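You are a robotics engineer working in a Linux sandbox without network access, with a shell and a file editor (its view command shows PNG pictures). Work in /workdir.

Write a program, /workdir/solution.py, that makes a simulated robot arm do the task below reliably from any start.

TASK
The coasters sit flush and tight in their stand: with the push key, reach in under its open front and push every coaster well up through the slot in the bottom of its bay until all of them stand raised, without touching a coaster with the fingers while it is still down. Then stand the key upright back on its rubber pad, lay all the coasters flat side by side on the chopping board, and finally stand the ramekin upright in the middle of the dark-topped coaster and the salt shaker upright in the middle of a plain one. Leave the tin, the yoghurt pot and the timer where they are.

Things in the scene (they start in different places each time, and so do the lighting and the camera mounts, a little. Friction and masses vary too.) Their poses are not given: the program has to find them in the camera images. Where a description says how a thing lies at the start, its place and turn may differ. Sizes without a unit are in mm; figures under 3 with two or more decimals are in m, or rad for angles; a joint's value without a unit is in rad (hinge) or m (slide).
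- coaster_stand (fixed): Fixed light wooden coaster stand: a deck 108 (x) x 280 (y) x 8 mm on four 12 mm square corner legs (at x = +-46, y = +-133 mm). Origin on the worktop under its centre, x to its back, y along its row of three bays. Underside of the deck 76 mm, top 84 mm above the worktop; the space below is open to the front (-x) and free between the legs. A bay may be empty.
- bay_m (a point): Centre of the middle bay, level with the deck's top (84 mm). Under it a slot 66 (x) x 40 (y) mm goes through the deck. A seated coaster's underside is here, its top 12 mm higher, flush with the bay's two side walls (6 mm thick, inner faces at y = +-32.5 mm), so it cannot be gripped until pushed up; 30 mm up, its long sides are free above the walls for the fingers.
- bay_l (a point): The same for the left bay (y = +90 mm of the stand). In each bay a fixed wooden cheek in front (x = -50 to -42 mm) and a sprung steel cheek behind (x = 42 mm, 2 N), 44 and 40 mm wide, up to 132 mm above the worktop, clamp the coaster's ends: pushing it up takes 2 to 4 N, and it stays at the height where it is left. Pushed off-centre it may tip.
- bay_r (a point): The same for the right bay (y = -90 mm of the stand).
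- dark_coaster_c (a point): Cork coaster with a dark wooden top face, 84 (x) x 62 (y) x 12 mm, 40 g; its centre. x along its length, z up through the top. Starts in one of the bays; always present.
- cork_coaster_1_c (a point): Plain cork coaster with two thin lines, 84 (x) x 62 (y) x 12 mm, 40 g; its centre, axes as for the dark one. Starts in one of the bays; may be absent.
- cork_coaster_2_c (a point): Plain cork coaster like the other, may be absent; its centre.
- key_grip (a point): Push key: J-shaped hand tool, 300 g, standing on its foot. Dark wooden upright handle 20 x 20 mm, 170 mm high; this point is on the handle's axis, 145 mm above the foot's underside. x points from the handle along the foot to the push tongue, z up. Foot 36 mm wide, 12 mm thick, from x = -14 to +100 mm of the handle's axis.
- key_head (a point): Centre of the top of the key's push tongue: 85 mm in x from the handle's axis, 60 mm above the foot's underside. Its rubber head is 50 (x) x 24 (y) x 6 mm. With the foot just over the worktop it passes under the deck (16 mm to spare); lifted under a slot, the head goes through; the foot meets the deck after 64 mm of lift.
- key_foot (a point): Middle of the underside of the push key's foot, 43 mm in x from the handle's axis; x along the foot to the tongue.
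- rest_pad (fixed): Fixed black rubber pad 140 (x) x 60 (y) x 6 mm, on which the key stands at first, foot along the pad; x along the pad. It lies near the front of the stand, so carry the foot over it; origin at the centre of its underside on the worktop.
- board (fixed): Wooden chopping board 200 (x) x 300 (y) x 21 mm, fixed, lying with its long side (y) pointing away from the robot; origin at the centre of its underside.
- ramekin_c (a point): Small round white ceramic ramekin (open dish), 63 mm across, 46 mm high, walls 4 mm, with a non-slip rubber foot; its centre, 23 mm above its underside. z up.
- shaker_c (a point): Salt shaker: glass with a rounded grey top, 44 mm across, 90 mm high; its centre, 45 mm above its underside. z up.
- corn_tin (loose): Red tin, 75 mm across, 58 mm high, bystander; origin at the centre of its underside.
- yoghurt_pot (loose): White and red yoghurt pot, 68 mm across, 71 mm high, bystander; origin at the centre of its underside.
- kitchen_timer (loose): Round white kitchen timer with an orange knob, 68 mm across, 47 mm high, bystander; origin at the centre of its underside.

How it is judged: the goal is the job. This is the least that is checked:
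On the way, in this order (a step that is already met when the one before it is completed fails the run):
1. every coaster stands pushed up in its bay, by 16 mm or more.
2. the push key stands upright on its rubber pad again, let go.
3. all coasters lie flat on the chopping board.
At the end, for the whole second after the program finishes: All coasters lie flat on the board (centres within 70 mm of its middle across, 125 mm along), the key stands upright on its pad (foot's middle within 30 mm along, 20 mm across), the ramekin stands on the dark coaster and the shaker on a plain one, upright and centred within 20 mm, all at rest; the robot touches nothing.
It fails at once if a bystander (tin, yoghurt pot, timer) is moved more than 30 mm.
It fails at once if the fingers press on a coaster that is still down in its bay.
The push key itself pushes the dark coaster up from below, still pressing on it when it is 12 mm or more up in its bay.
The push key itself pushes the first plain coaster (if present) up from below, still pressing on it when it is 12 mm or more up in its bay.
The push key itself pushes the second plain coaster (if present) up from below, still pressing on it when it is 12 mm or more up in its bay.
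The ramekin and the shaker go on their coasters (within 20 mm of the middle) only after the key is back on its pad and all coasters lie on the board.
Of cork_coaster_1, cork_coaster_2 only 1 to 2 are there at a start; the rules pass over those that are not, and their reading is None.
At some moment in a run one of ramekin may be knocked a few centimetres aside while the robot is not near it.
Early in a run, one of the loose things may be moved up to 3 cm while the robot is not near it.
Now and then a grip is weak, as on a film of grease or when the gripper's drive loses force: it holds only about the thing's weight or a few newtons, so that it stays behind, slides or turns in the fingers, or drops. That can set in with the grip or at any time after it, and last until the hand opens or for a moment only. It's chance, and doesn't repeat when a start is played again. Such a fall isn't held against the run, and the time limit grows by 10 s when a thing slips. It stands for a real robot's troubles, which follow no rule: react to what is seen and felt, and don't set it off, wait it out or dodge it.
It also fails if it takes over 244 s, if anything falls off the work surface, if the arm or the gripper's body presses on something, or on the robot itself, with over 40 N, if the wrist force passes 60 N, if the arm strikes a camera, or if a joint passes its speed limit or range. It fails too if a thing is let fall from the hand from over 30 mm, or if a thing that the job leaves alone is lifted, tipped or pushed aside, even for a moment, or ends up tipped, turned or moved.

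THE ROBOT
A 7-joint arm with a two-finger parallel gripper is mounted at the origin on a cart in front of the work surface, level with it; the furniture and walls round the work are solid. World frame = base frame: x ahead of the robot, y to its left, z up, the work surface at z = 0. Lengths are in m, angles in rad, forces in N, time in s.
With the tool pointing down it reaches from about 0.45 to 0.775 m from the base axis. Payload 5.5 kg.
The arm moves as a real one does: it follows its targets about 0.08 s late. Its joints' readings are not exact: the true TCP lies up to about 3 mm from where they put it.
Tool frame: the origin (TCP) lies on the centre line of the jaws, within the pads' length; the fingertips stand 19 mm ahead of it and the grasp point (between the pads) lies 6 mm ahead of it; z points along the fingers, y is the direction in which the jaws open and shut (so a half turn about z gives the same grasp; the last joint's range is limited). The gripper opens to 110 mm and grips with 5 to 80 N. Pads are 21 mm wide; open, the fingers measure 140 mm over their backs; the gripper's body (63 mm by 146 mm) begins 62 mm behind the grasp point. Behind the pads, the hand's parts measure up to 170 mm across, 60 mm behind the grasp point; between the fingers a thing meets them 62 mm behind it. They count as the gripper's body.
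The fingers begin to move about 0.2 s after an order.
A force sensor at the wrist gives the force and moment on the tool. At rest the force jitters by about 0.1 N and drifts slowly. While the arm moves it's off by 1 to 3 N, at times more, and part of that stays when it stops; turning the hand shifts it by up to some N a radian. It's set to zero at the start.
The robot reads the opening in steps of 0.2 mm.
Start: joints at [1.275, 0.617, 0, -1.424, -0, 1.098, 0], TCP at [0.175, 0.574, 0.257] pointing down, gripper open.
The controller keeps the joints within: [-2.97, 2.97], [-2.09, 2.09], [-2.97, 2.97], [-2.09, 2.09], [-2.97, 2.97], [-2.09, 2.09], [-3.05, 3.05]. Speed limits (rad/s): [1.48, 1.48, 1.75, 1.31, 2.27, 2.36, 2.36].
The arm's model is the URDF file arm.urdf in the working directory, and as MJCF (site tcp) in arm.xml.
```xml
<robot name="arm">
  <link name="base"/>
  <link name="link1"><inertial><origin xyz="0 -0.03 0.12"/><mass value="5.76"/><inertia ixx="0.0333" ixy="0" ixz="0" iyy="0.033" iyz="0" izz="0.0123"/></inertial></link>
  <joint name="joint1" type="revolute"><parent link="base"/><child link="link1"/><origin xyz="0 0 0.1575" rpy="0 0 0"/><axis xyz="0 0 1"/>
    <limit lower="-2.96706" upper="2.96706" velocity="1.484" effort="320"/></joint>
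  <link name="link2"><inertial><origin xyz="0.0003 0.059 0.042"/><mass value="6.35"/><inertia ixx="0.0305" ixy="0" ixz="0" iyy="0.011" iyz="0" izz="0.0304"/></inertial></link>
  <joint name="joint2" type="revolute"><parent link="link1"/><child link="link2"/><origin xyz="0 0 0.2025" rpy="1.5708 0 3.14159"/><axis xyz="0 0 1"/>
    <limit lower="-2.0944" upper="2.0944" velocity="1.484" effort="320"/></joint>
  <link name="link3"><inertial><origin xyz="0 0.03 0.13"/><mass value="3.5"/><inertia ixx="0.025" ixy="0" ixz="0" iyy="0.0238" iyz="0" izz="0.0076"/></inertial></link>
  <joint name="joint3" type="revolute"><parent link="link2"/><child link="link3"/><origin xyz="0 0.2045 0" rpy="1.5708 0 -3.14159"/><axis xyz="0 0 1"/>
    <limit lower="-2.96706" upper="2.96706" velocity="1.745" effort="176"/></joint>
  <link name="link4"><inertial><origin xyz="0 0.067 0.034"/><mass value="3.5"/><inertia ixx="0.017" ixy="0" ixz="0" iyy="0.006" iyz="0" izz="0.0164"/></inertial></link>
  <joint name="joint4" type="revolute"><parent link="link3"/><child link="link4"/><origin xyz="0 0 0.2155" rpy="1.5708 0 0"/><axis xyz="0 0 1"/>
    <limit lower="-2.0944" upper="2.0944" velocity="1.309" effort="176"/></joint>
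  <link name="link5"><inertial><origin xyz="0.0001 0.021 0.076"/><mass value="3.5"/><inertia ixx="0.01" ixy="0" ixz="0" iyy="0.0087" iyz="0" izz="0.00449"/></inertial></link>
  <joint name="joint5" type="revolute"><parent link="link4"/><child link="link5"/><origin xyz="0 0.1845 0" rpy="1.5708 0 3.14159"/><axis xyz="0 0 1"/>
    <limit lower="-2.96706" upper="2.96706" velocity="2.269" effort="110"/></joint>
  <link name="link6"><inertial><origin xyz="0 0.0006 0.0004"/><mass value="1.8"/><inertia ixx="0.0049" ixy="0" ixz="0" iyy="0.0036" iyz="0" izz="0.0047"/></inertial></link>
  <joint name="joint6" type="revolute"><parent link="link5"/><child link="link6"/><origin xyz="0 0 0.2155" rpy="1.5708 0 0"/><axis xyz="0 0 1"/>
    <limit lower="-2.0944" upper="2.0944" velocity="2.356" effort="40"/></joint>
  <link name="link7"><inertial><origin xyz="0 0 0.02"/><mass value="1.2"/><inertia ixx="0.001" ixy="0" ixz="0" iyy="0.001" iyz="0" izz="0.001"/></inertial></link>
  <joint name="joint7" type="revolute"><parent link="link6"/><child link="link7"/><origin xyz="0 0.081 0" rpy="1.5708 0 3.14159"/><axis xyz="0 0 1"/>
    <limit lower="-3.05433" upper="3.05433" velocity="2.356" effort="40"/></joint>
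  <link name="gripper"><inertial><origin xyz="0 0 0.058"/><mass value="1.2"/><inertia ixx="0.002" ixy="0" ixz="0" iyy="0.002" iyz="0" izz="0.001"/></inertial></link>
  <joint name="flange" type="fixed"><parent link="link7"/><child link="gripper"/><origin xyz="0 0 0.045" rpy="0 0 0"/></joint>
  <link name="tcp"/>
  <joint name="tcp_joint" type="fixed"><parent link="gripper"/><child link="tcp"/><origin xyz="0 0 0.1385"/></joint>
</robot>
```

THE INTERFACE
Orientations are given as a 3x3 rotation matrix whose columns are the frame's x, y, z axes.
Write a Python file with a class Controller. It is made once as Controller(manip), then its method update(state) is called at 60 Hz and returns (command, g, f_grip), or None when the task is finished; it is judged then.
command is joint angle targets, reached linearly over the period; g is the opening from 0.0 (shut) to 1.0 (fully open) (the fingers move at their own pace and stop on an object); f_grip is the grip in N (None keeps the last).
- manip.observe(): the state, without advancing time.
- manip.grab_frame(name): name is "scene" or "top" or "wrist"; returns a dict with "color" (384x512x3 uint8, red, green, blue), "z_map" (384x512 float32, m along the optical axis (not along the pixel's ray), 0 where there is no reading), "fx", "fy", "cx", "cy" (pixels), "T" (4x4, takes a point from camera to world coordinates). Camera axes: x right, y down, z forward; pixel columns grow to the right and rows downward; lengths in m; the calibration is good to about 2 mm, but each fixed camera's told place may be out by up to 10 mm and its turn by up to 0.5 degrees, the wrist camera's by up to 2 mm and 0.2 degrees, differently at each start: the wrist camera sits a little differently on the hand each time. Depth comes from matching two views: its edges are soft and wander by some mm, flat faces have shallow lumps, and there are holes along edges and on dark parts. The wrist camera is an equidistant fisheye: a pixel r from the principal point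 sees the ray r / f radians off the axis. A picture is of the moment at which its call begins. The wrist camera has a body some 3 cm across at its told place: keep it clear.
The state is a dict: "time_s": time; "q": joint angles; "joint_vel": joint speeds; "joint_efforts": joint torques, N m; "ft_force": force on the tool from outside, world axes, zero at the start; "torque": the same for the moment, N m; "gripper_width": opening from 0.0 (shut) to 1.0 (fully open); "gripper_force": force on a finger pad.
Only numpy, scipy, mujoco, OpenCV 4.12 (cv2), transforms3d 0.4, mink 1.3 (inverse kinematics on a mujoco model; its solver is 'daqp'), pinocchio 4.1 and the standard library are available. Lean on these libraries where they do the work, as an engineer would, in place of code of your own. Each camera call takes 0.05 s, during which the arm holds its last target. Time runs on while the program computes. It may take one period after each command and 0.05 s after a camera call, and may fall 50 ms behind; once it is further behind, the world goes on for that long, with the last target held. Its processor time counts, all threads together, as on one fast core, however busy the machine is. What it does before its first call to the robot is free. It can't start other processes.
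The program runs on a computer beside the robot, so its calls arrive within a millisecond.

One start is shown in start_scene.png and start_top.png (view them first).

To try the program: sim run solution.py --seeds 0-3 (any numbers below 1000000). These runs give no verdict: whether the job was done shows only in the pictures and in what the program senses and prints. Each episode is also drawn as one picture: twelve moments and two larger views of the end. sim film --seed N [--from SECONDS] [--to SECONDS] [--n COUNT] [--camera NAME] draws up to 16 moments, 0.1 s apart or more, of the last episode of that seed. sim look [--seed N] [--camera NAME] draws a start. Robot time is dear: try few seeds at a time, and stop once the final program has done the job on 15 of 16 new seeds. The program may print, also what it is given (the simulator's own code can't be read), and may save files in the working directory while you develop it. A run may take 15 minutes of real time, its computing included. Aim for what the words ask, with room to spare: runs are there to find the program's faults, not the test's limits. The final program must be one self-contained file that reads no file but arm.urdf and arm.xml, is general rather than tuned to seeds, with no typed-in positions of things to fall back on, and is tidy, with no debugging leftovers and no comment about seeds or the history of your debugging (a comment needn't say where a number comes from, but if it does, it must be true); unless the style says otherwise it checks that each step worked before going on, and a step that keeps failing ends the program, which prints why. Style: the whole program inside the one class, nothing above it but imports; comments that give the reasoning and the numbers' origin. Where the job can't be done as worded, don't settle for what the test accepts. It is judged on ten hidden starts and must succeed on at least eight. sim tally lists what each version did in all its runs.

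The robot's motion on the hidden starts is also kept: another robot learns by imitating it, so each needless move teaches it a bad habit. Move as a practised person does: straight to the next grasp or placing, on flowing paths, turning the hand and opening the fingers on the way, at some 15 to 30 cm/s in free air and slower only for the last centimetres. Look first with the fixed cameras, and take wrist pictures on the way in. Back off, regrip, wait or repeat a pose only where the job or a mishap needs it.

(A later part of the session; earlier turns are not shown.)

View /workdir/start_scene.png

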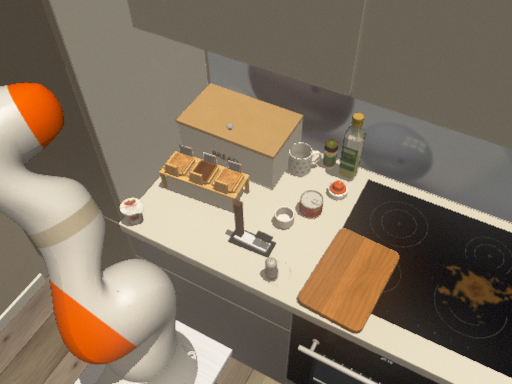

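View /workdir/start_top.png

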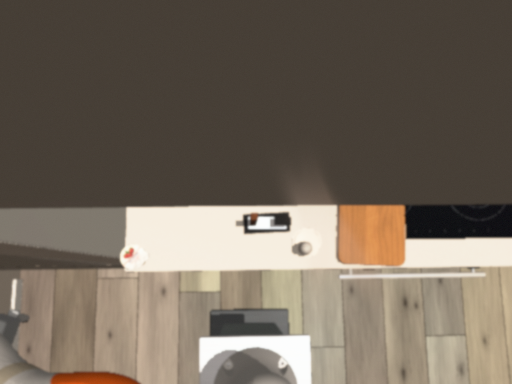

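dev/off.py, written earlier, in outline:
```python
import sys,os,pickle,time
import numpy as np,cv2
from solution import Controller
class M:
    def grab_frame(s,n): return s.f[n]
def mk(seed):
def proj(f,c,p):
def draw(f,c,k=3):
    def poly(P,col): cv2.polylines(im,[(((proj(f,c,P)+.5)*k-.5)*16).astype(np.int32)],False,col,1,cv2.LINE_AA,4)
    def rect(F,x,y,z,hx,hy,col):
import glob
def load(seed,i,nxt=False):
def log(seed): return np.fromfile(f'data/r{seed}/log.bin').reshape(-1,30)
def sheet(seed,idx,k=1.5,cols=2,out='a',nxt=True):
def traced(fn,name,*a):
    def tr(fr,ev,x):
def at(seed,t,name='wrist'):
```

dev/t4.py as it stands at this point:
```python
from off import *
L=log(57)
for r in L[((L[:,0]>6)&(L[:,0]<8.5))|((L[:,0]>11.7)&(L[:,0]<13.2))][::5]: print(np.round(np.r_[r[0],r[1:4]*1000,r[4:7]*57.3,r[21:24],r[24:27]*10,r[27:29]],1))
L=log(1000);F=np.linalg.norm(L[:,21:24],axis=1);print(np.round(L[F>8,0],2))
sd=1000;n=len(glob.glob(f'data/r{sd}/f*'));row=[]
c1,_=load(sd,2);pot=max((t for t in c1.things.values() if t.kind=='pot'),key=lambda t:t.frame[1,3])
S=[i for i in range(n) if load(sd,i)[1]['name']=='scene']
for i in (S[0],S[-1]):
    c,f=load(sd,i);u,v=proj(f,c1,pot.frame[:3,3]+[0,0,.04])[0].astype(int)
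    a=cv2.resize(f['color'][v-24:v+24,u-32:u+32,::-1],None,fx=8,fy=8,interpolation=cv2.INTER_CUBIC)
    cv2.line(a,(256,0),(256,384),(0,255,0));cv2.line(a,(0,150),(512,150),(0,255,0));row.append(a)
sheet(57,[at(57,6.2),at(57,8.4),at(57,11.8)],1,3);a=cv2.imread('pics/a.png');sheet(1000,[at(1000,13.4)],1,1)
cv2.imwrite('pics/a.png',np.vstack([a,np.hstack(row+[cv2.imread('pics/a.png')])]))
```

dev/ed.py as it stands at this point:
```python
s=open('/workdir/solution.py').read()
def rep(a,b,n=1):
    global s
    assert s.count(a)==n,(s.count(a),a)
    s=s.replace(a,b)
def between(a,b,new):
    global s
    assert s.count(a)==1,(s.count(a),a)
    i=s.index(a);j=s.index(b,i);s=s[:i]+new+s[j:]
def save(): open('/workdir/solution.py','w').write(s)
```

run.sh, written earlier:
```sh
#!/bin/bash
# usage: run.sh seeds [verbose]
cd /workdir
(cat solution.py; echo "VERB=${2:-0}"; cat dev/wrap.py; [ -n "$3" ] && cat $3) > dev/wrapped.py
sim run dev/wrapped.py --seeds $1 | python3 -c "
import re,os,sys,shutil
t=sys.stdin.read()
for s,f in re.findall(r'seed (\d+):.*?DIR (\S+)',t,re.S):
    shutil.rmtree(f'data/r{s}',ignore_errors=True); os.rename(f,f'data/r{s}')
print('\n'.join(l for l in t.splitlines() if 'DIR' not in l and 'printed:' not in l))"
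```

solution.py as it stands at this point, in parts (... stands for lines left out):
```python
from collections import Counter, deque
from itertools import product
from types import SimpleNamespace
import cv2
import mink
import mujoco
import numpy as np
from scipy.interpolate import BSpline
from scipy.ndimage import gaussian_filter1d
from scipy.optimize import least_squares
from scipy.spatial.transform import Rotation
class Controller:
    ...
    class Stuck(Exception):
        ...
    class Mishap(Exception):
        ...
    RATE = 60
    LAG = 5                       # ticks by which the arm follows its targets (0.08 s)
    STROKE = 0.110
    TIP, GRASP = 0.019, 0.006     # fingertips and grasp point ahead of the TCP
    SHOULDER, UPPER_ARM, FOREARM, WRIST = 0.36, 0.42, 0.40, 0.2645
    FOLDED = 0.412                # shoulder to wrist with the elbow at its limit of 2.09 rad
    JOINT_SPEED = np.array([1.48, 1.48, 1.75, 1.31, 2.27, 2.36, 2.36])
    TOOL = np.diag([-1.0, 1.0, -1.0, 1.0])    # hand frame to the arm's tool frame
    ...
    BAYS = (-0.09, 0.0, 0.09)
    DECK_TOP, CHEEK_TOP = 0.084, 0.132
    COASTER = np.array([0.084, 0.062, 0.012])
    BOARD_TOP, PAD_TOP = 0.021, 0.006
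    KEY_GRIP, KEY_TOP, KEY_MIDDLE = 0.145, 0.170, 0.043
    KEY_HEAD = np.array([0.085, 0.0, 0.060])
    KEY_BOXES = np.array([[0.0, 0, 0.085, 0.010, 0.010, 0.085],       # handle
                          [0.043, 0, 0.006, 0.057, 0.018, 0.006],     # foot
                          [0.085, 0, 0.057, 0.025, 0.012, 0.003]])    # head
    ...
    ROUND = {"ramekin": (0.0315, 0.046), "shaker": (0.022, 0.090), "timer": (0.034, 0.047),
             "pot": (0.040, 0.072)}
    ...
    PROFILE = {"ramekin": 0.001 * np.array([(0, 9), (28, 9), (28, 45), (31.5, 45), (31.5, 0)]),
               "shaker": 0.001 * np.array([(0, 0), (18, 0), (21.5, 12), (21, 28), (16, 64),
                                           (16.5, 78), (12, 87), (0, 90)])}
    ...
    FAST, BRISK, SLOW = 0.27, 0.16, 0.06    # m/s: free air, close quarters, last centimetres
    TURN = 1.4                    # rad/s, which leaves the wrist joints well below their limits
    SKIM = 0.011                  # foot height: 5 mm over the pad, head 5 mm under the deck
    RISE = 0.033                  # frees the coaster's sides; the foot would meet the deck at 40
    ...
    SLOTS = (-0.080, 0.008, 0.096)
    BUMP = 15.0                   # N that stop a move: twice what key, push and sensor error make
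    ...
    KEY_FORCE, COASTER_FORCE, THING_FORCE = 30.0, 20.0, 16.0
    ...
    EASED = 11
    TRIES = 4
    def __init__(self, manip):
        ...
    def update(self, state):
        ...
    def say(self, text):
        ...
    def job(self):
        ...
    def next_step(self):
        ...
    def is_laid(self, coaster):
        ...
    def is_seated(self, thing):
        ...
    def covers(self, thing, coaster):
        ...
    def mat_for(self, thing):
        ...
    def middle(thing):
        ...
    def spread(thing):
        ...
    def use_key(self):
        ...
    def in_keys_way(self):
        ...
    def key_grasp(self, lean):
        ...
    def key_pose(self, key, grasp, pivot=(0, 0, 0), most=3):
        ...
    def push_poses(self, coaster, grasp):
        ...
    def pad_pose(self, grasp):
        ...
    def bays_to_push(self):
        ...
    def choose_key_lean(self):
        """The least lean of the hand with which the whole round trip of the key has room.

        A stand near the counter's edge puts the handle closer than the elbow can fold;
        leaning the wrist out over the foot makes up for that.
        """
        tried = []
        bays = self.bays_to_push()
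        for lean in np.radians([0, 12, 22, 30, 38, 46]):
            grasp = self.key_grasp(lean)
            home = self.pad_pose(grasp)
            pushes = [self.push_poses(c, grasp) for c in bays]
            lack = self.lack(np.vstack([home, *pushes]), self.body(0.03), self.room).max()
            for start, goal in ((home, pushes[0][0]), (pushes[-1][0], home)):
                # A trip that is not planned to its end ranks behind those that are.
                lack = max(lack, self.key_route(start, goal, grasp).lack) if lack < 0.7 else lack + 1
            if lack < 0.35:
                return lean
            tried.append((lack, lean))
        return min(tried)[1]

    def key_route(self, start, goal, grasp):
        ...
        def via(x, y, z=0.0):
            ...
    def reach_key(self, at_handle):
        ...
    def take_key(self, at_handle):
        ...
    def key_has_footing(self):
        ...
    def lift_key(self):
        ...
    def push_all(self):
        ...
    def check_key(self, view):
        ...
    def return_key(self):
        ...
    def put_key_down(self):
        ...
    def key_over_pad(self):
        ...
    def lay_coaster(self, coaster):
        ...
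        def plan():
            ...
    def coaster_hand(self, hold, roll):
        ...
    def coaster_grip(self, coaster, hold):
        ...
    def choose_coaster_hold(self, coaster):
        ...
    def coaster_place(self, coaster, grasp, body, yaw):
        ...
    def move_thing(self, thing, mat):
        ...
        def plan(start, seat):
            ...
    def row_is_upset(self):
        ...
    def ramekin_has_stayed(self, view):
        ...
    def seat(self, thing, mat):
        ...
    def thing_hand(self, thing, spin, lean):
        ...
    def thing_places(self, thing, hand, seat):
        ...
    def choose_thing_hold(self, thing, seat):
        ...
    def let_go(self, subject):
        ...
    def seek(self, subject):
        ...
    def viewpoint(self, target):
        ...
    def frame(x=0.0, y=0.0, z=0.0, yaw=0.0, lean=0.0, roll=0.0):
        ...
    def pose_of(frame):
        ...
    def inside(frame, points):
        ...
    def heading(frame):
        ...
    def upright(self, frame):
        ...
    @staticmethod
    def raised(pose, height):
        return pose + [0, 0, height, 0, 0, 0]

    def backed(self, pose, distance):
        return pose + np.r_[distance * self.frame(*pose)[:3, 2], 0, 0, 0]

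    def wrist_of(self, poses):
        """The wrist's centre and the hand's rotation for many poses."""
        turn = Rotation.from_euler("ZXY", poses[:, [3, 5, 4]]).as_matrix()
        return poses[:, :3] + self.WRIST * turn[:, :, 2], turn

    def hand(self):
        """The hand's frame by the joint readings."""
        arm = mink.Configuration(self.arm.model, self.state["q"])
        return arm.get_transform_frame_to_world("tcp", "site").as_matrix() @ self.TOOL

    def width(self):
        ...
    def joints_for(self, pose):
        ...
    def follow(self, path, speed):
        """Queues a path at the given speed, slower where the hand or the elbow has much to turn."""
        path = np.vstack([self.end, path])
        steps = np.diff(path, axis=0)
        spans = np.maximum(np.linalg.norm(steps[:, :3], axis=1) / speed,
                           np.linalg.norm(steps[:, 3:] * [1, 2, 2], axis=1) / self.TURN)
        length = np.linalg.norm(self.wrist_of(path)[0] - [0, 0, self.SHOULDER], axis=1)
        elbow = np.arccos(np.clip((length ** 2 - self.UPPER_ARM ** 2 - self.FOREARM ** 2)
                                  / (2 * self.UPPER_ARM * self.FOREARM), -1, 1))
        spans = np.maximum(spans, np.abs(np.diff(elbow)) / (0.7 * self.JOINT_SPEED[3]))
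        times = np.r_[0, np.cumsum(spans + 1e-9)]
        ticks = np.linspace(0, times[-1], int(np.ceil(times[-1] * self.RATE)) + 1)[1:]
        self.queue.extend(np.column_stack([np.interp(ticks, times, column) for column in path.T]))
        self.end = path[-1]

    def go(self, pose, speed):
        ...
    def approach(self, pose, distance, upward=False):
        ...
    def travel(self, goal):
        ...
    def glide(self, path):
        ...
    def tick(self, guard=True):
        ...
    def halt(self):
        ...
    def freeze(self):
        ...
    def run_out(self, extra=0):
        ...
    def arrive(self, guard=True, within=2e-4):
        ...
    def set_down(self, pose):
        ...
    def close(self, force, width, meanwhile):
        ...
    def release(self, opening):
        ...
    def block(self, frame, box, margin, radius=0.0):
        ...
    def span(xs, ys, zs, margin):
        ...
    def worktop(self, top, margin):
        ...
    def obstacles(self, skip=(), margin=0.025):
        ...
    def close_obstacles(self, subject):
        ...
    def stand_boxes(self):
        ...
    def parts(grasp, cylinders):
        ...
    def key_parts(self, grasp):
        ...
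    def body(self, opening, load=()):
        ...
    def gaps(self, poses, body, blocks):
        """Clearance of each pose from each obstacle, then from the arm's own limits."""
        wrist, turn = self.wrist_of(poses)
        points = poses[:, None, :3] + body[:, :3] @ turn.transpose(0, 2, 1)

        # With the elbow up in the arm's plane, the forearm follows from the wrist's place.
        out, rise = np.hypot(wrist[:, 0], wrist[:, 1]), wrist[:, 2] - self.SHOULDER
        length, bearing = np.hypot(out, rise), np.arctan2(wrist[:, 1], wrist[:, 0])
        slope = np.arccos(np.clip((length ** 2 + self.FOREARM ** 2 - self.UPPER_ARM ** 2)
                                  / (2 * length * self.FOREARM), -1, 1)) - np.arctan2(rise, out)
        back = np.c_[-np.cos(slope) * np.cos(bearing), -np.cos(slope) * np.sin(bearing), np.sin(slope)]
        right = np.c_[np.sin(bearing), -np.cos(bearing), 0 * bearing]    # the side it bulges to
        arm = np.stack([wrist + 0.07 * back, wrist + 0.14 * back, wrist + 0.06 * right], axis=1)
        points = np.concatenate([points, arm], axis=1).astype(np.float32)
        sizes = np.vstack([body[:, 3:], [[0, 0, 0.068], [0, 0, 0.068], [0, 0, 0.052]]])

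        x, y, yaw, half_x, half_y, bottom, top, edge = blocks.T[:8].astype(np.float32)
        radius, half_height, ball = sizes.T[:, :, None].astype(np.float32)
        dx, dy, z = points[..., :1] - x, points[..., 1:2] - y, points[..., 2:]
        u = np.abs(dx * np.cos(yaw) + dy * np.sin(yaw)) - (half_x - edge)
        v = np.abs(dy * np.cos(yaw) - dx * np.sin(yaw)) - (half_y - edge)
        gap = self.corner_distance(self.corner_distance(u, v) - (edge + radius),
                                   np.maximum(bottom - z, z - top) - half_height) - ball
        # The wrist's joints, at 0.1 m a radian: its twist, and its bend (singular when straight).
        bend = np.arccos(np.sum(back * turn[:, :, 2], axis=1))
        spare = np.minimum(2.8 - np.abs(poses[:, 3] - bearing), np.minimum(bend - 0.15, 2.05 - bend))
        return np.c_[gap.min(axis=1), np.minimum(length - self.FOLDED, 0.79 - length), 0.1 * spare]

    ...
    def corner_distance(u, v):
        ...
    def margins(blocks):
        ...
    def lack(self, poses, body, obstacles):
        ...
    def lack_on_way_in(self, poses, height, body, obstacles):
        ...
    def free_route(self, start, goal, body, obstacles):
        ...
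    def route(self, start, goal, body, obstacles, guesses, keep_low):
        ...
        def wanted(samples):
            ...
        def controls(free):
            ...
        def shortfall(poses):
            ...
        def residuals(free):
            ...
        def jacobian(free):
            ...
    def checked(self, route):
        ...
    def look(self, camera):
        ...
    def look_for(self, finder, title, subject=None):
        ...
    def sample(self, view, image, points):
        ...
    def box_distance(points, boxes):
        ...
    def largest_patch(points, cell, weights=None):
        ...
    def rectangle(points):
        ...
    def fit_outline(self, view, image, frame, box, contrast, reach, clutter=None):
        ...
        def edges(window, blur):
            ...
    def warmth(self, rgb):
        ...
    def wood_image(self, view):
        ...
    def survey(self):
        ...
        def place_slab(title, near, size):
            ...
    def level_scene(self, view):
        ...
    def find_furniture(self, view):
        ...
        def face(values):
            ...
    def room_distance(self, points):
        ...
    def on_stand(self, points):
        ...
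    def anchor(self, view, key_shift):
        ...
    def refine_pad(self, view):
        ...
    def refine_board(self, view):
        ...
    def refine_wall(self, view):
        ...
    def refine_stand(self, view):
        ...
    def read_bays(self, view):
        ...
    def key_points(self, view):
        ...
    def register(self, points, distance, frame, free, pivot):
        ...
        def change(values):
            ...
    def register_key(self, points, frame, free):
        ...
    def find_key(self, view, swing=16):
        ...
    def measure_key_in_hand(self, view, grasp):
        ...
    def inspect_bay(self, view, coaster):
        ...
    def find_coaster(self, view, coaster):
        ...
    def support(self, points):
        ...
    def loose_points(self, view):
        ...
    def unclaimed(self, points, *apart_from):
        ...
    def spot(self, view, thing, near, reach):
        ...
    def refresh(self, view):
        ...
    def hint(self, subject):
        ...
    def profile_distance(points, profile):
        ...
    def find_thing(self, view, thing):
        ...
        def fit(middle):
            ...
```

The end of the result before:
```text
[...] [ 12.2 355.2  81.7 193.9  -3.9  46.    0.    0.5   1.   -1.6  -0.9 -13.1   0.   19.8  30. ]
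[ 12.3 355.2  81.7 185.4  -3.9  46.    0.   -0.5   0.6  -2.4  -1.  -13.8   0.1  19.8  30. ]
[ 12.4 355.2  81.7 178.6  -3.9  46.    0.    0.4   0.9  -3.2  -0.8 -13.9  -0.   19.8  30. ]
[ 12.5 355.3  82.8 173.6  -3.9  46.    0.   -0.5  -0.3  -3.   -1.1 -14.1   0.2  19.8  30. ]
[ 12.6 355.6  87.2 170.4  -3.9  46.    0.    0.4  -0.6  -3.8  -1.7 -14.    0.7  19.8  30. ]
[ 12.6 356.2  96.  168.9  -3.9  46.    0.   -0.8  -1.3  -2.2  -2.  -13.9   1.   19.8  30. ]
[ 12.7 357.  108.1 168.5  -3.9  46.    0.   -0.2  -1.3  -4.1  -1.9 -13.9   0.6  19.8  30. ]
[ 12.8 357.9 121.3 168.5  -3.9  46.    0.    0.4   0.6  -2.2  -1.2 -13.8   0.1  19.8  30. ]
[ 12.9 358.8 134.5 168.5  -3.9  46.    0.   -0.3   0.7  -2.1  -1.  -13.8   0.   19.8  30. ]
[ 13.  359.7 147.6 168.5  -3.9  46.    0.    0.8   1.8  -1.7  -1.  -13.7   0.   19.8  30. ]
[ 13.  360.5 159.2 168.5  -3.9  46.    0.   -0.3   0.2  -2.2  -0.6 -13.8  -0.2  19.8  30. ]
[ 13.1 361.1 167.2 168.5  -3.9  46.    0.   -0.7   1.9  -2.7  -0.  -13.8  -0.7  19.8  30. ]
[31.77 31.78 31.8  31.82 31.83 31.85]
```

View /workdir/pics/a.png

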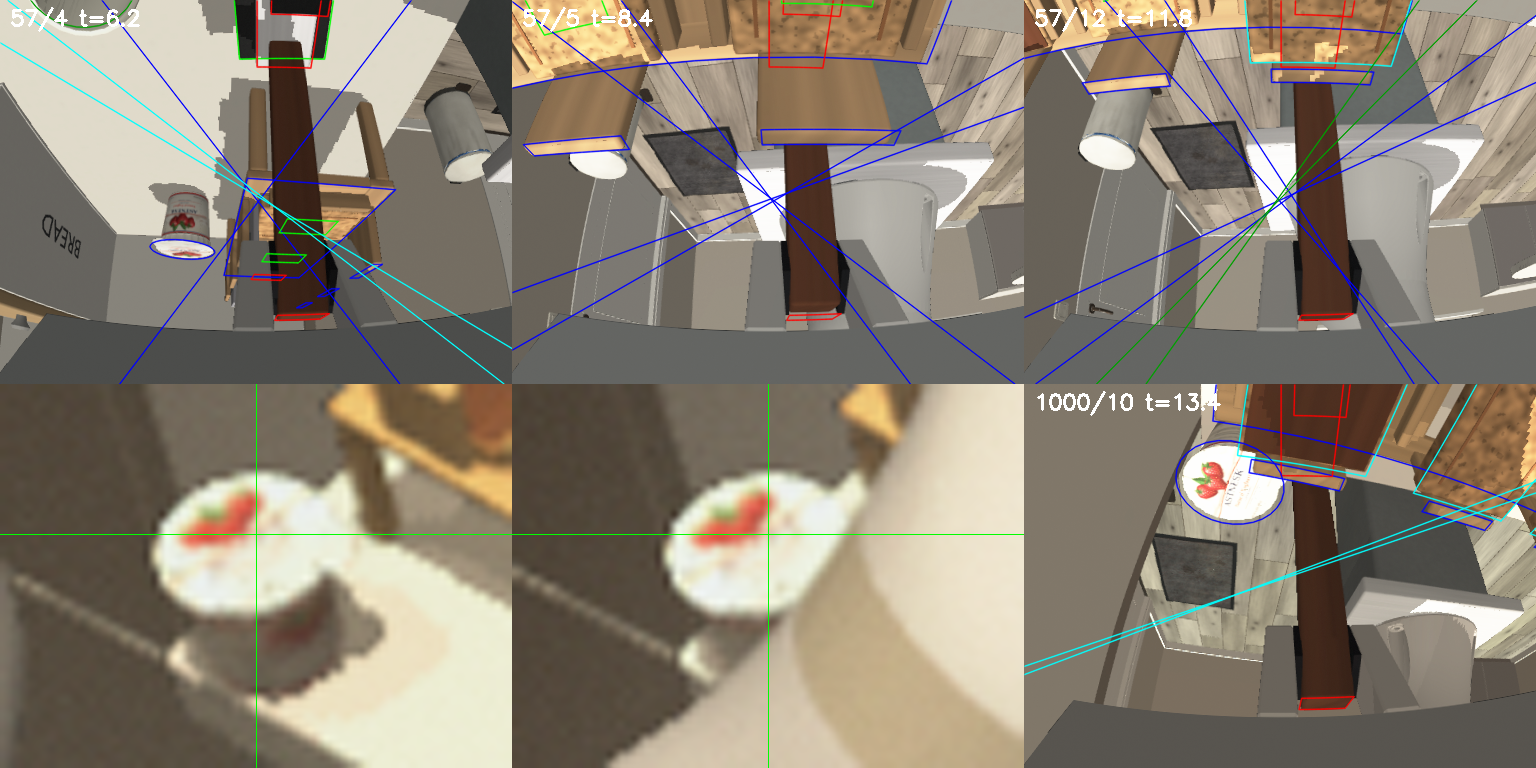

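```bash
cd /workdir/dev && cat > dry.py <<'E'
from off import *
from multiprocessing import Pool
import io,contextlib
class Dry(Controller):
    target=0.05
    def look(s,cam): return super().look(cam) if s.stand is None else None
    def look_for(s,*a):
        return None
        yield
    def anchor(s,*a): s.anchored=True;s.key[2,3]=.006
    def measure_key_in_hand(s,v,g): return g
    def inspect_bay(s,v,c):
        c.frame=s.stand@s.frame(0,c.bay,.084+.0315+.006);c.up=True;c.rise=.0315;return True
    def find_coaster(s,v,c): return True
    def refresh(s,v): pass
    def refine_board(s,v): s.board_known=True
    def row_is_upset(s): return False
    def ramekin_has_stayed(s,v): return True
    def close(s,f,w,m):
        s.target=w
        return (yield from super().close(f,w,m))
def one(sd):
    d=pickle.load(open(f'data/s{sd}.pkl','rb'));m=M();m.f=d;c=Dry(m);st=dict(d['st']);st['ft_force']=np.zeros(3);w=.11;worst={};err=0;out=io.StringIO();js=0;hist=[]
    with contextlib.redirect_stdout(out):
      for k in range(60*120):
        r=c.update(st)
        if r is None: break
        js=max(js,(np.abs(r[0]-st['q'])*60/c.JOINT_SPEED).max())
        hist.append(c.opening if c.opening else c.target);goal=hist[max(0,k-12)];w+=np.clip(goal-w,-.004,.004)
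        st=dict(st,q=r[0].copy(),time_s=st['time_s']+1/60,gripper_width=w/.11,gripper_force=c.squeeze);c.state=st
        if k%2: continue
        H=c.hand();err=max(err,np.linalg.norm(H[:3,3]-c.sent[-1][:3]));p=c.pose_of(H)
        load=[];held=[x for x in [*c.things.values(),*c.coasters] if x.grasp is not None]
        ob=c.obstacles(skip=('deck','rack'))|{f'stand{i}':c.block(c.stand,b,0.01) for i,b in enumerate(c.stand_boxes())}
        near=min([*c.things.values(),*[x for x in c.coasters if x.frame is not None]],key=lambda x:np.linalg.norm(x.frame[:3,3]+[0,0,.02]-p[:3]))
        o1={n:b for n,b in ob.items() if not(n.startswith('key') and (c.key_in_hand is not None or not c.key_is_home)) and not any(n==h.name for h in held) and not (n==near.name and near.name not in('pot 1','pot 2','timer')) and not n.startswith('leg')}
        checks=[('hand',c.body(w),o1)]
        if c.key_in_hand is not None:
            checks.append(('key',np.array(c.key_parts(c.key_in_hand)),{n:b for n,b in ob.items() if n in c.things or n.startswith('leg') or n=='board'}))
        for h in held:
            cyl=[[x,y,0,.021,.006] for x in(-.024,.024) for y in(-.012,.012)] if h.kind=='coaster' else [[0,0,h.height/2,h.radius,h.height/2]]
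            checks.append((h.kind,np.array(c.parts(h.grasp,cyl)),{n:b for n,b in ob.items() if n!=h.name and (n in c.things or n in c.room or n.startswith('key') or (h.kind!='coaster' and n.startswith('stand')))}))
        for who,body,o in checks:
            g=c.gaps(p[None],body,np.array(list(o.values())))[0]
            for n,v in zip([*o,'reach','wrist'],g):
                n=who+'/'+('stand' if n.startswith('stand') else 'coaster' if 'coaster' in n else n)
                if v<worst.get(n,(9,))[0]: worst[n]=(v,st['time_s'])
    lim={'hand/board':0,'hand/coaster':.001,'hand/stand':.002,'hand/worktop':.002}
    bad={n:(round(v*1e3),round(t,1)) for n,(v,t) in worst.items() if v<lim.get(n,.008) and (n.startswith('hand') or not n.endswith(('reach','wrist')))}
    lines=[l.strip() for l in out.getvalue().splitlines() if ':' in l or 'aside' in l or 'done' in l]
    return f'{sd} {lines} js {js:.2f} err {err*1e3:.1f} {bad}'
if __name__=='__main__':
    with Pool(os.cpu_count()) as p:
        for r in p.imap(one,eval(sys.argv[1])): print(r,flush=True)
E
nproc; time python3 dry.py "range(81)"
```

```text
4
0 ['49.6 s  done'] js 0.73 err 0.0 {}
1 ['50.6 s  done'] js 0.74 err 0.0 {}
2 ['44.9 s  done'] js 0.71 err 0.0 {}
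3 ['43.5 s  done'] js 0.74 err 0.0 {}
4 ['46.6 s  done'] js 0.64 err 0.0 {}
5 ['38.8 s  done'] js 0.68 err 0.0 {}
6 ['35.6 s  done'] js 0.66 err 0.0 {}
7 ['47.4 s  done'] js 0.64 err 0.0 {}
8 ['49.0 s  done'] js 0.77 err 0.0 {}
9 ['45.1 s  done'] js 0.71 err 0.0 {}
10 ['36.9 s  done'] js 0.65 err 0.0 {}
11 ['45.8 s  done'] js 0.66 err 0.0 {}
12 ['48.5 s  done'] js 0.75 err 0.0 {}
13 ['45.8 s  done'] js 0.65 err 0.0 {}
14 ['46.0 s  done'] js 0.70 err 0.0 {}
15 ['45.2 s  done'] js 0.70 err 0.0 {}
16 ['41.5 s  done'] js 0.59 err 0.0 {}
17 ['36.3 s  done'] js 0.75 err 0.0 {}
18 ['44.3 s  done'] js 0.71 err 0.0 {}
19 ['44.0 s  done'] js 0.72 err 0.0 {}
20 ['38.8 s  done'] js 0.65 err 0.0 {}
21 ['43.9 s  done'] js 0.74 err 0.0 {}
22 ['34.5 s  done'] js 0.70 err 0.0 {}
23 ['45.1 s  done'] js 0.77 err 0.0 {}
24 ['39.4 s  done'] js 0.65 err 0.0 {}
25 ['47.6 s  done'] js 0.69 err 0.0 {}
26 ['46.6 s  done'] js 0.65 err 0.0 {}
27 ['40.2 s  done'] js 0.67 err 0.0 {}
28 ['45.4 s  done'] js 0.72 err 0.0 {}
29 ['36.4 s  done'] js 0.72 err 0.0 {}
30 ['43.7 s  done'] js 0.61 err 0.0 {}
31 ['50.5 s  done'] js 0.60 err 0.0 {}
32 ['50.2 s  done'] js 0.58 err 0.0 {}
33 ['42.4 s  done'] js 0.59 err 0.0 {}
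34 ['36.0 s  done'] js 0.64 err 0.0 {}
35 ['44.4 s  done'] js 0.72 err 0.0 {}
36 ['42.9 s  done'] js 0.65 err 0.0 {}
37 ['45.5 s  done'] js 0.69 err 0.0 {}
38 ['36.9 s  done'] js 0.72 err 0.0 {}
39 ['50.9 s  done'] js 0.72 err 0.0 {}
40 ['45.3 s  done'] js 0.71 err 0.0 {}
41 ['45.0 s  done'] js 0.70 err 0.0 {}
42 ['41.4 s  done'] js 0.75 err 0.0 {}
43 ['44.5 s  done'] js 0.70 err 0.0 {}
44 ['48.1 s  done'] js 0.76 err 0.0 {}
45 ['50.1 s  done'] js 0.79 err 0.0 {}
46 ['37.6 s  done'] js 0.70 err 0.0 {}
47 ['47.8 s  done'] js 0.67 err 0.0 {}
48 ['45.3 s  done'] js 0.65 err 0.0 {}
49 ['40.6 s  done'] js 0.60 err 0.0 {}
50 ['48.8 s  done'] js 0.73 err 0.0 {}
51 ['36.0 s  done'] js 0.71 err 0.0 {}
52 ['37.5 s  done'] js 0.72 err 0.0 {}
53 ['44.5 s  done'] js 0.70 err 0.0 {}
54 ['50.2 s  done'] js 0.73 err 0.0 {'hand/wall cabinet': (8, 3.1)}
55 ['46.9 s  done'] js 0.68 err 0.0 {}
56 ['38.5 s  done'] js 0.60 err 0.0 {}
57 ['50.5 s  done'] js 0.68 err 0.0 {}
58 ['45.6 s  done'] js 0.75 err 0.0 {}
59 ['44.7 s  done'] js 0.74 err 0.0 {}
60 ['34.7 s  done'] js 0.70 err 0.0 {}
61 ['45.1 s  done'] js 0.75 err 0.0 {}
62 ['40.7 s  done'] js 0.68 err 0.0 {}
63 ['38.6 s  done'] js 0.72 err 0.0 {}
64 ['7.9 s  ramekin stands aside', '43.7 s  done'] js 0.85 err 31.9 {'hand/wrist': (7, 4.5)}
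65 ['39.3 s  done'] js 0.66 err 0.0 {}
66 ['45.3 s  done'] js 0.72 err 0.0 {}
67 ['36.1 s  done'] js 0.74 err 0.0 {}
68 ['49.7 s  done'] js 0.73 err 0.0 {}
69 ['46.0 s  done'] js 0.71 err 0.0 {}
70 ['36.8 s  done'] js 0.60 err 0.0 {}
71 ['38.4 s  done'] js 0.62 err 0.0 {}
72 ['49.9 s  done'] js 0.63 err 0.0 {}
73 ['37.0 s  done'] js 0.67 err 0.0 {}
74 ['39.3 s  done'] js 0.63 err 0.0 {}
75 ['48.5 s  done'] js 0.78 err 0.0 {}
76 ['47.2 s  done'] js 0.61 err 0.0 {}
77 ['35.8 s  done'] js 0.66 err 0.0 {}
78 ['35.8 s  done'] js 0.74 err 0.0 {}
79 ['36.7 s  done'] js 0.66 err 0.0 {}
80 ['50.1 s  done'] js 0.80 err 0.0 {'key/pot 1': (-1, 11.1)}

real	1m33.359s
user	5m51.923s
sys	0m2.130s
```

```bash
cd /workdir/dev && cat > t4.py <<'E'
from off import *
R=[]
for sd in range(81):
    c,m=mk(sd);c.survey();R.append((round(c.key[0,3]*1e3),sd))
    if c.key[0,3]>.5:
        o=[]
        for l in (0,12,22,30):
            g=c.key_grasp(np.radians(l));h=c.backed(c.key_pose(c.upright(c.key),g),.08)
            o.append(round(c.gaps(h[None],c.body(.055),c.room['wall cabinet'][None])[0,0]*1e3))
        print(sd,np.round(c.key[:2,3]*1e3),np.round(c.stand[:2,3]*1e3),np.degrees(c.choose_key_lean()).round(),o,np.round([c.room['wall cabinet'][0]-c.room['wall cabinet'][3],c.room['wall cabinet'][5]],3))
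E
python3 t4.py
```

```text
1 [540. 153.] [455.  79.] 30.0 [2, 0, 10, 26] [0.599 0.556]
12 [501. -82.] [586. 167.] 0.0 [35, 28, 32, 43] [0.598 0.559]
16 [521. -87.] [596. 209.] 0.0 [18, 24, 37, 53] [0.6   0.556]
30 [538. 139.] [448. 126.] 38.0 [4, 5, 15, 31] [0.601 0.554]
31 [501. -11.] [576. 190.] 0.0 [36, 35, 43, 55] [0.6   0.557]
32 [550. 118.] [442.  61.] 30.0 [-4, 5, 22, 41] [0.599 0.557]
33 [519. -34.] [487. 183.] 30.0 [14, 12, 19, 32] [0.595 0.554]
36 [543. 117.] [439. 112.] 46.0 [-3, 4, 18, 35] [0.597 0.554]
42 [541.  91.] [442.  50.] 30.0 [5, 12, 25, 42] [0.604 0.556]
54 [542. -81.] [519. 139.] 0.0 [5, 20, 40, 60] [0.603 0.558]
72 [535. -85.] [449. 129.] 38.0 [-6, 0, 14, 32] [0.586 0.551]
```

```bash
cd /workdir && cat > dev/e1.py <<'E'
from ed import *
rep("            lack = self.lack(np.vstack([home, *pushes]), self.body(0.03), self.room).max()",
    "            lack = self.lack(np.vstack([home, self.backed(home, 0.08), *pushes]), self.body(0.03), self.room).max()")
between('''    def wrist_of(self, poses):''','''    def hand(self):''','''    def arm_of(self, poses):
        """How the arm stands for many poses: with the elbow up in the arm's plane, all of it
        follows from the wrist's place. `back` runs up the forearm, `right` is square to the plane."""
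        turn = Rotation.from_euler("ZXY", poses[:, [3, 5, 4]]).as_matrix()
        wrist = poses[:, :3] + self.WRIST * turn[:, :, 2]
        out, rise = np.hypot(wrist[:, 0], wrist[:, 1]), wrist[:, 2] - self.SHOULDER
        length, bearing = np.hypot(out, rise), np.arctan2(wrist[:, 1], wrist[:, 0])
        slope = np.arccos(np.clip((length ** 2 + self.FOREARM ** 2 - self.UPPER_ARM ** 2)
                                  / (2 * length * self.FOREARM), -1, 1)) - np.arctan2(rise, out)
        back = np.c_[-np.cos(slope) * np.cos(bearing), -np.cos(slope) * np.sin(bearing), np.sin(slope)]
        right = np.c_[np.sin(bearing), -np.cos(bearing), 0 * bearing]
        return SimpleNamespace(turn=turn, wrist=wrist, length=length, bearing=bearing, back=back, right=right)

''')
between('''        length = np.linalg.norm(self.wrist_of(path)[0]''','''        times = np.r_[0, np.cumsum(spans''','''        arm = self.arm_of(path)
        elbow = np.arccos(np.clip((arm.length ** 2 - self.UPPER_ARM ** 2 - self.FOREARM ** 2)
                                  / (2 * self.UPPER_ARM * self.FOREARM), -1, 1))
        # The forearm has to swivel fast where the hand is nearly in line with it.
        swivel = np.unwrap(np.arctan2(*(np.sum(arm.turn[:, :, 2] * axis, axis=1)
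                                        for axis in (arm.right, np.cross(arm.back, arm.right)))))
        spans = np.max([spans, np.abs(np.diff(elbow)) / (0.7 * self.JOINT_SPEED[3]),
                        np.abs(np.diff(swivel)) / (0.3 * self.JOINT_SPEED[4])], axis=0)
''')
rep("slower where the hand or the elbow has much to turn","slower where the hand or a joint has much to turn")
between('''        wrist, turn = self.wrist_of(poses)
        points''','''        sizes = np.vstack([body[:, 3:]''','''        arm = self.arm_of(poses)
        # Two balls stand for the forearm, and one for the wrist's bulge to the right.
        forearm = arm.wrist[:, None] + np.stack([0.07 * arm.back, 0.14 * arm.back, 0.06 * arm.right], axis=1)
        points = poses[:, None, :3] + body[:, :3] @ arm.turn.transpose(0, 2, 1)
        points = np.concatenate([points, forearm], axis=1).astype(np.float32)
''')
rep("np.sum(back * turn[:, :, 2], axis=1))","np.sum(arm.back * arm.turn[:, :, 2], axis=1))")
rep("np.abs(poses[:, 3] - bearing), np.minimum(bend","np.abs(poses[:, 3] - arm.bearing), np.minimum(bend")
rep("np.minimum(length - self.FOLDED, 0.79 - length), 0.1 * spare]","np.minimum(arm.length - self.FOLDED, 0.79 - arm.length), 0.1 * spare]")
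save()
E
cd dev && python3 e1.py; grep -n wrist_of ../solution.py; python3 dry.py "[64,54,1,8,16,30,32,33,36,42,45,57,72,80,0,39]"
```

```text
64 ['8.4 s  ramekin stands aside', '44.3 s  done'] js 0.85 err 6.6 {'hand/wrist': (7, 4.5)}
54 ['50.2 s  done'] js 0.57 err 0.0 {}
1 ['50.7 s  done'] js 0.74 err 0.0 {}
8 ['49.0 s  done'] js 0.77 err 0.0 {}
16 ['41.5 s  done'] js 0.59 err 0.0 {}
30 ['43.7 s  done'] js 0.61 err 0.0 {}
32 ['50.2 s  done'] js 0.58 err 0.0 {}
33 ['42.4 s  done'] js 0.59 err 0.0 {}
36 ['42.9 s  done'] js 0.65 err 0.0 {}
42 ['41.4 s  done'] js 0.75 err 0.0 {}
45 ['50.1 s  done'] js 0.79 err 0.0 {}
57 ['50.5 s  done'] js 0.68 err 0.0 {}
72 ['49.9 s  done'] js 0.63 err 0.0 {}
80 ['50.1 s  done'] js 0.80 err 0.0 {'key/pot 1': (-1, 11.1)}
0 ['49.6 s  done'] js 0.73 err 0.0 {}
39 ['50.9 s  done'] js 0.72 err 0.0 {}
```

```bash
cd /workdir && cat > dev/e1.py <<'E'
from ed import *
rep('''                        np.abs(np.diff(swivel)) / (0.3 * self.JOINT_SPEED[4])], axis=0)
''','''                        (np.abs(steps[:, 3]) + np.abs(np.diff(swivel))) / (0.7 * self.JOINT_SPEED[6])], axis=0)
''')
rep("        # The forearm has to swivel fast where the hand is nearly in line with it.\n",
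    "        # The forearm swivels fast where the hand is nearly in line with it, and the last\n        # joint has to undo that on top of its own turn.\n")
save()
E
cd dev && python3 e1.py; python3 dry.py "[64,54,1,8,45,57,80,2]"
```

```text
64 ['8.3 s  ramekin stands aside', '44.1 s  done'] js 0.85 err 3.0 {'hand/wrist': (7, 4.5)}
54 ['50.3 s  done'] js 0.57 err 0.0 {}
1 ['50.7 s  done'] js 0.74 err 0.0 {}
8 ['49.1 s  done'] js 0.77 err 0.0 {}
45 ['50.1 s  done'] js 0.79 err 0.0 {}
57 ['50.5 s  done'] js 0.68 err 0.0 {}
80 ['50.1 s  done'] js 0.80 err 0.0 {'key/pot 1': (-1, 11.2)}
2 ['44.9 s  done'] js 0.71 err 0.0 {}
```

```bash
cd /workdir && awk 'length>120{print FILENAME":"FNR": "length}' solution.py; md5sum solution.py; sim run solution.py --seeds 2000-2003; sim film --seed 2000 --from 0 --to 200 --n 2 --camera scene; python3 -c "
import cv2,glob,os
f=max(glob.glob('pics/part_*'),key=os.path.getmtime);print(f,cv2.imread(f).shape)"
```

```text
84084379017a7e77c2998ec25b066e01  solution.py
seed 2000: ran (20.83 s, 0.5 s of it while the program computed)
  peaks (forces smoothed over 0.04 s; joint_speed as a share of its limit): {'wrist_N': 18.21, 'joint_speed': 0.69}
  printed:
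       8.2 s  dark coaster of the right bay is up by 32 mm
      11.3 s  plain coaster of the left bay is up by 31 mm
      11.3 s  key: there is no clear way
      12.6 s  key: the hand met something (16 N)
      14.4 s  key: the hand met something (16 N)
      15.8 s  key: the hand met something (15 N)
      17.5 s  key: the hand met something (15 N)
      19.1 s  key: the hand met something (15 N)
      19.5 s  giving up: the work with the key keeps failing
seed 2001: ran (55.94 s, 0.34 s of it while the program computed)
  peaks (forces smoothed over 0.04 s; joint_speed as a share of its limit): {'wrist_N': 16.44, 'joint_speed': 0.68}
  printed:
       3.9 s  the ramekin has moved by 29 mm
       6.9 s  plain coaster of the right bay is up by 31 mm
       9.8 s  dark coaster of the left bay is up by 32 mm
      12.9 s  key is back on its pad
      15.9 s  lay the plain coaster of the right bay: the hand met something (17 N)
      17.8 s  lay the plain coaster of the right bay: it has gone down again
      23.5 s  plain coaster of the right bay is up by 31 mm
      26.7 s  key is back on its pad
      33.3 s  plain coaster of the right bay lies on the board
      41.9 s  dark coaster of the left bay lies on the board
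      47.7 s  ramekin stands on the dark coaster of the left bay
      54.5 s  shaker stands on the plain coaster of the right bay
      54.6 s  done
seed 2002: ran (39.1 s, 0.27 s of it while the program computed)
  peaks (forces smoothed over 0.04 s; joint_speed as a share of its limit): {'wrist_N': 9.9, 'joint_speed': 0.69}
  printed:
       3.9 s  the ramekin has moved by 20 mm
       6.8 s  dark coaster of the middle bay is up by 32 mm
       9.1 s  plain coaster of the right bay is up by 32 mm
      12.3 s  key is back on its pad
      18.6 s  plain coaster of the right bay lies on the board
      25.8 s  dark coaster of the middle bay lies on the board
      31.7 s  ramekin stands on the dark coaster of the middle bay
      37.6 s  shaker stands on the plain coaster of the right bay
      37.8 s  done
seed 2003: ran (42.87 s, 0.27 s of it while the program computed)
  peaks (forces smoothed over 0.04 s; joint_speed as a share of its limit): {'wrist_N': 6.14, 'joint_speed': 0.58}
  printed:
       4.0 s  the ramekin has moved by 21 mm
       6.9 s  plain coaster of the middle bay is up by 31 mm
       9.2 s  dark coaster of the left bay is up by 32 mm
      12.3 s  key is back on its pad
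      18.8 s  plain coaster of the middle bay lies on the board
      26.8 s  dark coaster of the left bay lies on the board
      29.7 s  set the ramekin: it has slipped out of the fingers
      35.2 s  ramekin stands on the dark coaster of the left bay
      41.4 s  shaker stands on the plain coaster of the middle bay
      41.6 s  done
seed 2000 drawn, picture: /workdir/pics/film_122_2000.png
seed 2001 drawn, picture: /workdir/pics/film_122_2001.png
seed 2002 drawn, picture: /workdir/pics/film_122_2002.png
seed 2003 drawn, picture: /workdir/pics/film_122_2003.png
4 run
picture: /workdir/pics/part_7_2000.png
pics/part_7_2000.png (450, 1200, 3)
```

```bash
cd /workdir && cp pics/film_122_2001.png pics/keep_2001.png; sim film --seed 2001 --from 14.6 --to 17.6 --n 16 --camera wrist; dev/run.sh 2000,2001 1 | grep -v -E "ramekin True|shaker True"
```

```text
picture: /workdir/pics/part_8_2001.png
seed 2000: ran (51.83 s, 0.53 s of it while the program computed)
  peaks (forces smoothed over 0.04 s; joint_speed as a share of its limit): {'wrist_N': 20.03, 'joint_speed': 0.69}
       0.0 s     stand [524.6 205.2   0.   -0.8] False 0 0
       3.4 s     key True [491.2 -14.9   8.1 -88.3  -0.3  -0.7] pad [478.9 -62.2   0.  -91. ]
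       3.4 s     stand [528.9 201.5   2.4  -0. ] False 0 0
       4.7 s     inhand [ 84.4  -0.  -90.9   0.   -0.1   0. ]
       5.0 s     inhand [ 84.3  -0.  -91.    0.   -0.    0. ]
       7.1 s     stand [529.4 207.3   2.1   0.6] True 0 0
       7.1 s     inhand [ 84.3  -0.  -91.2   0.    0.    0. ]
       8.2 s     inhand [ 83.9  -0.  -91.6   0.    0.2   0. ]
       8.2 s  dark coaster of the right bay is up by 32 mm
       9.9 s     stand [531.1 206.3   2.3   0.5] True 0 0
       9.9 s     inhand [ 84.3  -0.  -91.4   0.    0.    0. ]
      11.3 s     inhand [ 84.1  -0.  -91.4   0.    0.1   0. ]
      11.3 s  plain coaster of the left bay is up by 31 mm
      11.3 s  key: there is no clear way
      11.3 s     inhand [ 84.2  -0.  -90.2   0.    0.1   0. ]
      12.4 s     key True [449.7 313.8   2.5  -8.4  -0.    2.1] pad [485.4 -66.    2.4 -89.9]
      12.4 s  key: the hand met something (17 N)
      13.4 s     key True [445.9 319.4   1.9 -12.2   0.    0.1] pad [485.4 -66.    2.4 -89.9]
      13.9 s  key: the hand met something (20 N)
      14.7 s     key True [445.7 317.    1.9 -11.4  -0.1  -0.3] pad [485.4 -66.    2.4 -89.9]
      15.5 s  key: the hand met something (15 N)
      16.5 s     key True [445.6 317.2   1.9 -11.1  -0.   -1. ] pad [485.4 -66.    2.4 -89.9]
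      17.3 s  key: the hand met something (16 N)
      18.3 s     key True [445.4 316.5   1.9 -11.4   0.    0.1] pad [485.4 -66.    2.4 -89.9]
      19.6 s     inhand [ 84.8  -0.  -90.    0.   -0.1   0. ]
      22.4 s     inhand [ 84.7  -0.  -89.7   0.   -0.    0. ]
      23.7 s     key True [484.9 -23.2   8.1 -89.8  -0.3   0.2] pad [485.4 -66.    2.4 -89.9]
      23.7 s  key is back on its pad
      25.1 s     stand [528.8 206.    2.4   0.5] True 0 0
      25.1 s     coaster True [529.5 116.1 124.9   0.5   0.2  -0.1]
      30.1 s     coaster True [ 516.2 -376.8   29.8  -87.4    0.     0. ]
      30.1 s  dark coaster of the right bay lies on the board
      33.0 s     stand [531.  205.2   2.7   0.6] True 0 0
      33.0 s     coaster True [530.2 295.2 124.5   0.6  -0.9   5.8]
      33.8 s  the ramekin has moved by 54 mm
      38.8 s     coaster True [ 428.5 -379.4   29.   -87.4    0.     0. ]
      38.8 s  plain coaster of the left bay lies on the board
      44.5 s     coaster True [ 516.4 -374.7   29.9  -87.4    0.     0. ]
      44.5 s  ramekin stands on the dark coaster of the right bay
      50.3 s     coaster True [ 427.4 -379.5   29.4  -87.4    0.     0. ]
      50.3 s  shaker stands on the plain coaster of the left bay
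      50.5 s  done
seed 2001: ran (55.87 s, 0.32 s of it while the program computed)
  peaks (forces smoothed over 0.04 s; joint_speed as a share of its limit): {'wrist_N': 20.23, 'joint_speed': 0.7}
       0.0 s     stand [593.6 212.9   0.    4.9] False 0 0
       2.8 s     key True [441.3 144.8   6.2 -90.7   0.2   0.4] pad [442.2 106.1   0.  -87. ]
       2.8 s     stand [595.5 204.5  -0.2   5.5] True 0 0
       3.9 s  the ramekin has moved by 31 mm
       4.2 s     inhand [ 85.1  -0.  -90.9   0.    0.2   0. ]
       4.5 s     inhand [ 84.9   0.  -90.9   0.    0.3   0. ]
       5.8 s     stand [590.  204.1   0.2   6.2] True 0 0
       5.8 s     inhand [ 84.9  -0.  -90.7   0.    0.2   0. ]
       6.8 s     inhand [ 84.8  -0.  -91.    0.    0.4   0. ]
       6.8 s  plain coaster of the right bay is up by 31 mm
       8.7 s     stand [591.5 205.3   0.3   5.9] True 0 0
       8.7 s     inhand [ 84.8  -0.  -90.8   0.    0.3   0. ]
       9.7 s     inhand [ 84.8  -0.  -91.    0.    0.3   0. ]
       9.7 s  dark coaster of the left bay is up by 32 mm
      11.6 s     inhand [ 85.   -0.  -90.9   0.    0.2   0. ]
      12.8 s     key True [440.7 138.7   6.3 -85.6   0.1   0.5] pad [444.1  95.7  -0.2 -85.6]
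      12.8 s  key is back on its pad
      14.3 s     stand [589.6 203.    0.3   5.9] True 0 0
      14.3 s     coaster True [598.9 113.8 123.    5.9   0.2  -0.3]
      15.8 s  lay the plain coaster of the right bay: the hand met something (18 N)
      17.0 s     stand [589.3 202.9   0.4   5.7] True 0 0
      17.0 s     coaster True [598.4 112.4 104.3   5.7 -18.8  -0. ]
      17.7 s     stand [590.4 203.3  -0.1   5.7] True 0 0
      17.7 s     coaster True [599.4 112.7 103.9   5.7 -18.7   0.1]
      17.7 s  lay the plain coaster of the right bay: it has gone down again
      19.5 s     key True [441.  138.2   6.1 -86.1   0.    0.3] pad [444.1  95.7  -0.2 -85.6]
      20.8 s     inhand [ 84.5  -0.  -90.8   0.    0.2   0. ]
      21.1 s     inhand [ 84.4   0.  -90.9   0.    0.2   0. ]
      22.4 s     stand [590.1 204.2   0.1   6.2] True 0 0
      22.4 s     inhand [ 84.4   0.  -90.8   0.    0.2   0. ]
      23.4 s     inhand [ 84.1   0.  -91.1   0.    0.5   0. ]
      23.4 s  plain coaster of the right bay is up by 31 mm
      25.4 s     inhand [ 84.5  -0.  -90.8   0.    0.2   0. ]
      26.6 s     key True [441.1 138.8   6.4 -85.    0.1  -0. ] pad [444.1  95.7  -0.2 -85.6]
      26.6 s  key is back on its pad
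      28.1 s     stand [589.6 203.    0.3   6. ] True 0 0
      28.1 s     coaster True [599.  113.1 122.8   6.    0.2  -0.3]
      33.2 s     coaster True [ 410.6 -377.3   27.7   87.4    0.     0. ]
      33.2 s  plain coaster of the right bay lies on the board
      36.1 s     stand [591.3 204.    0.5   5.8] True 0 0
      36.1 s     coaster True [582.3 293.1 123.7   5.8   0.1  -0.3]
      41.8 s     coaster True [ 499.4 -381.1   28.4   87.4    0.     0. ]
      41.8 s  dark coaster of the left bay lies on the board
      47.6 s     coaster True [ 499.2 -382.    28.2   85.4    0.     0. ]
      47.6 s  ramekin stands on the dark coaster of the left bay
      54.4 s     coaster True [ 410.3 -378.    27.4   85.4    0.     0. ]
      54.4 s  shaker stands on the plain coaster of the right bay
      54.6 s  done
seed 2000 drawn, picture: /workdir/pics/film_124_2000.png
seed 2001 drawn, picture: /workdir/pics/film_124_2001.png
2 run
```

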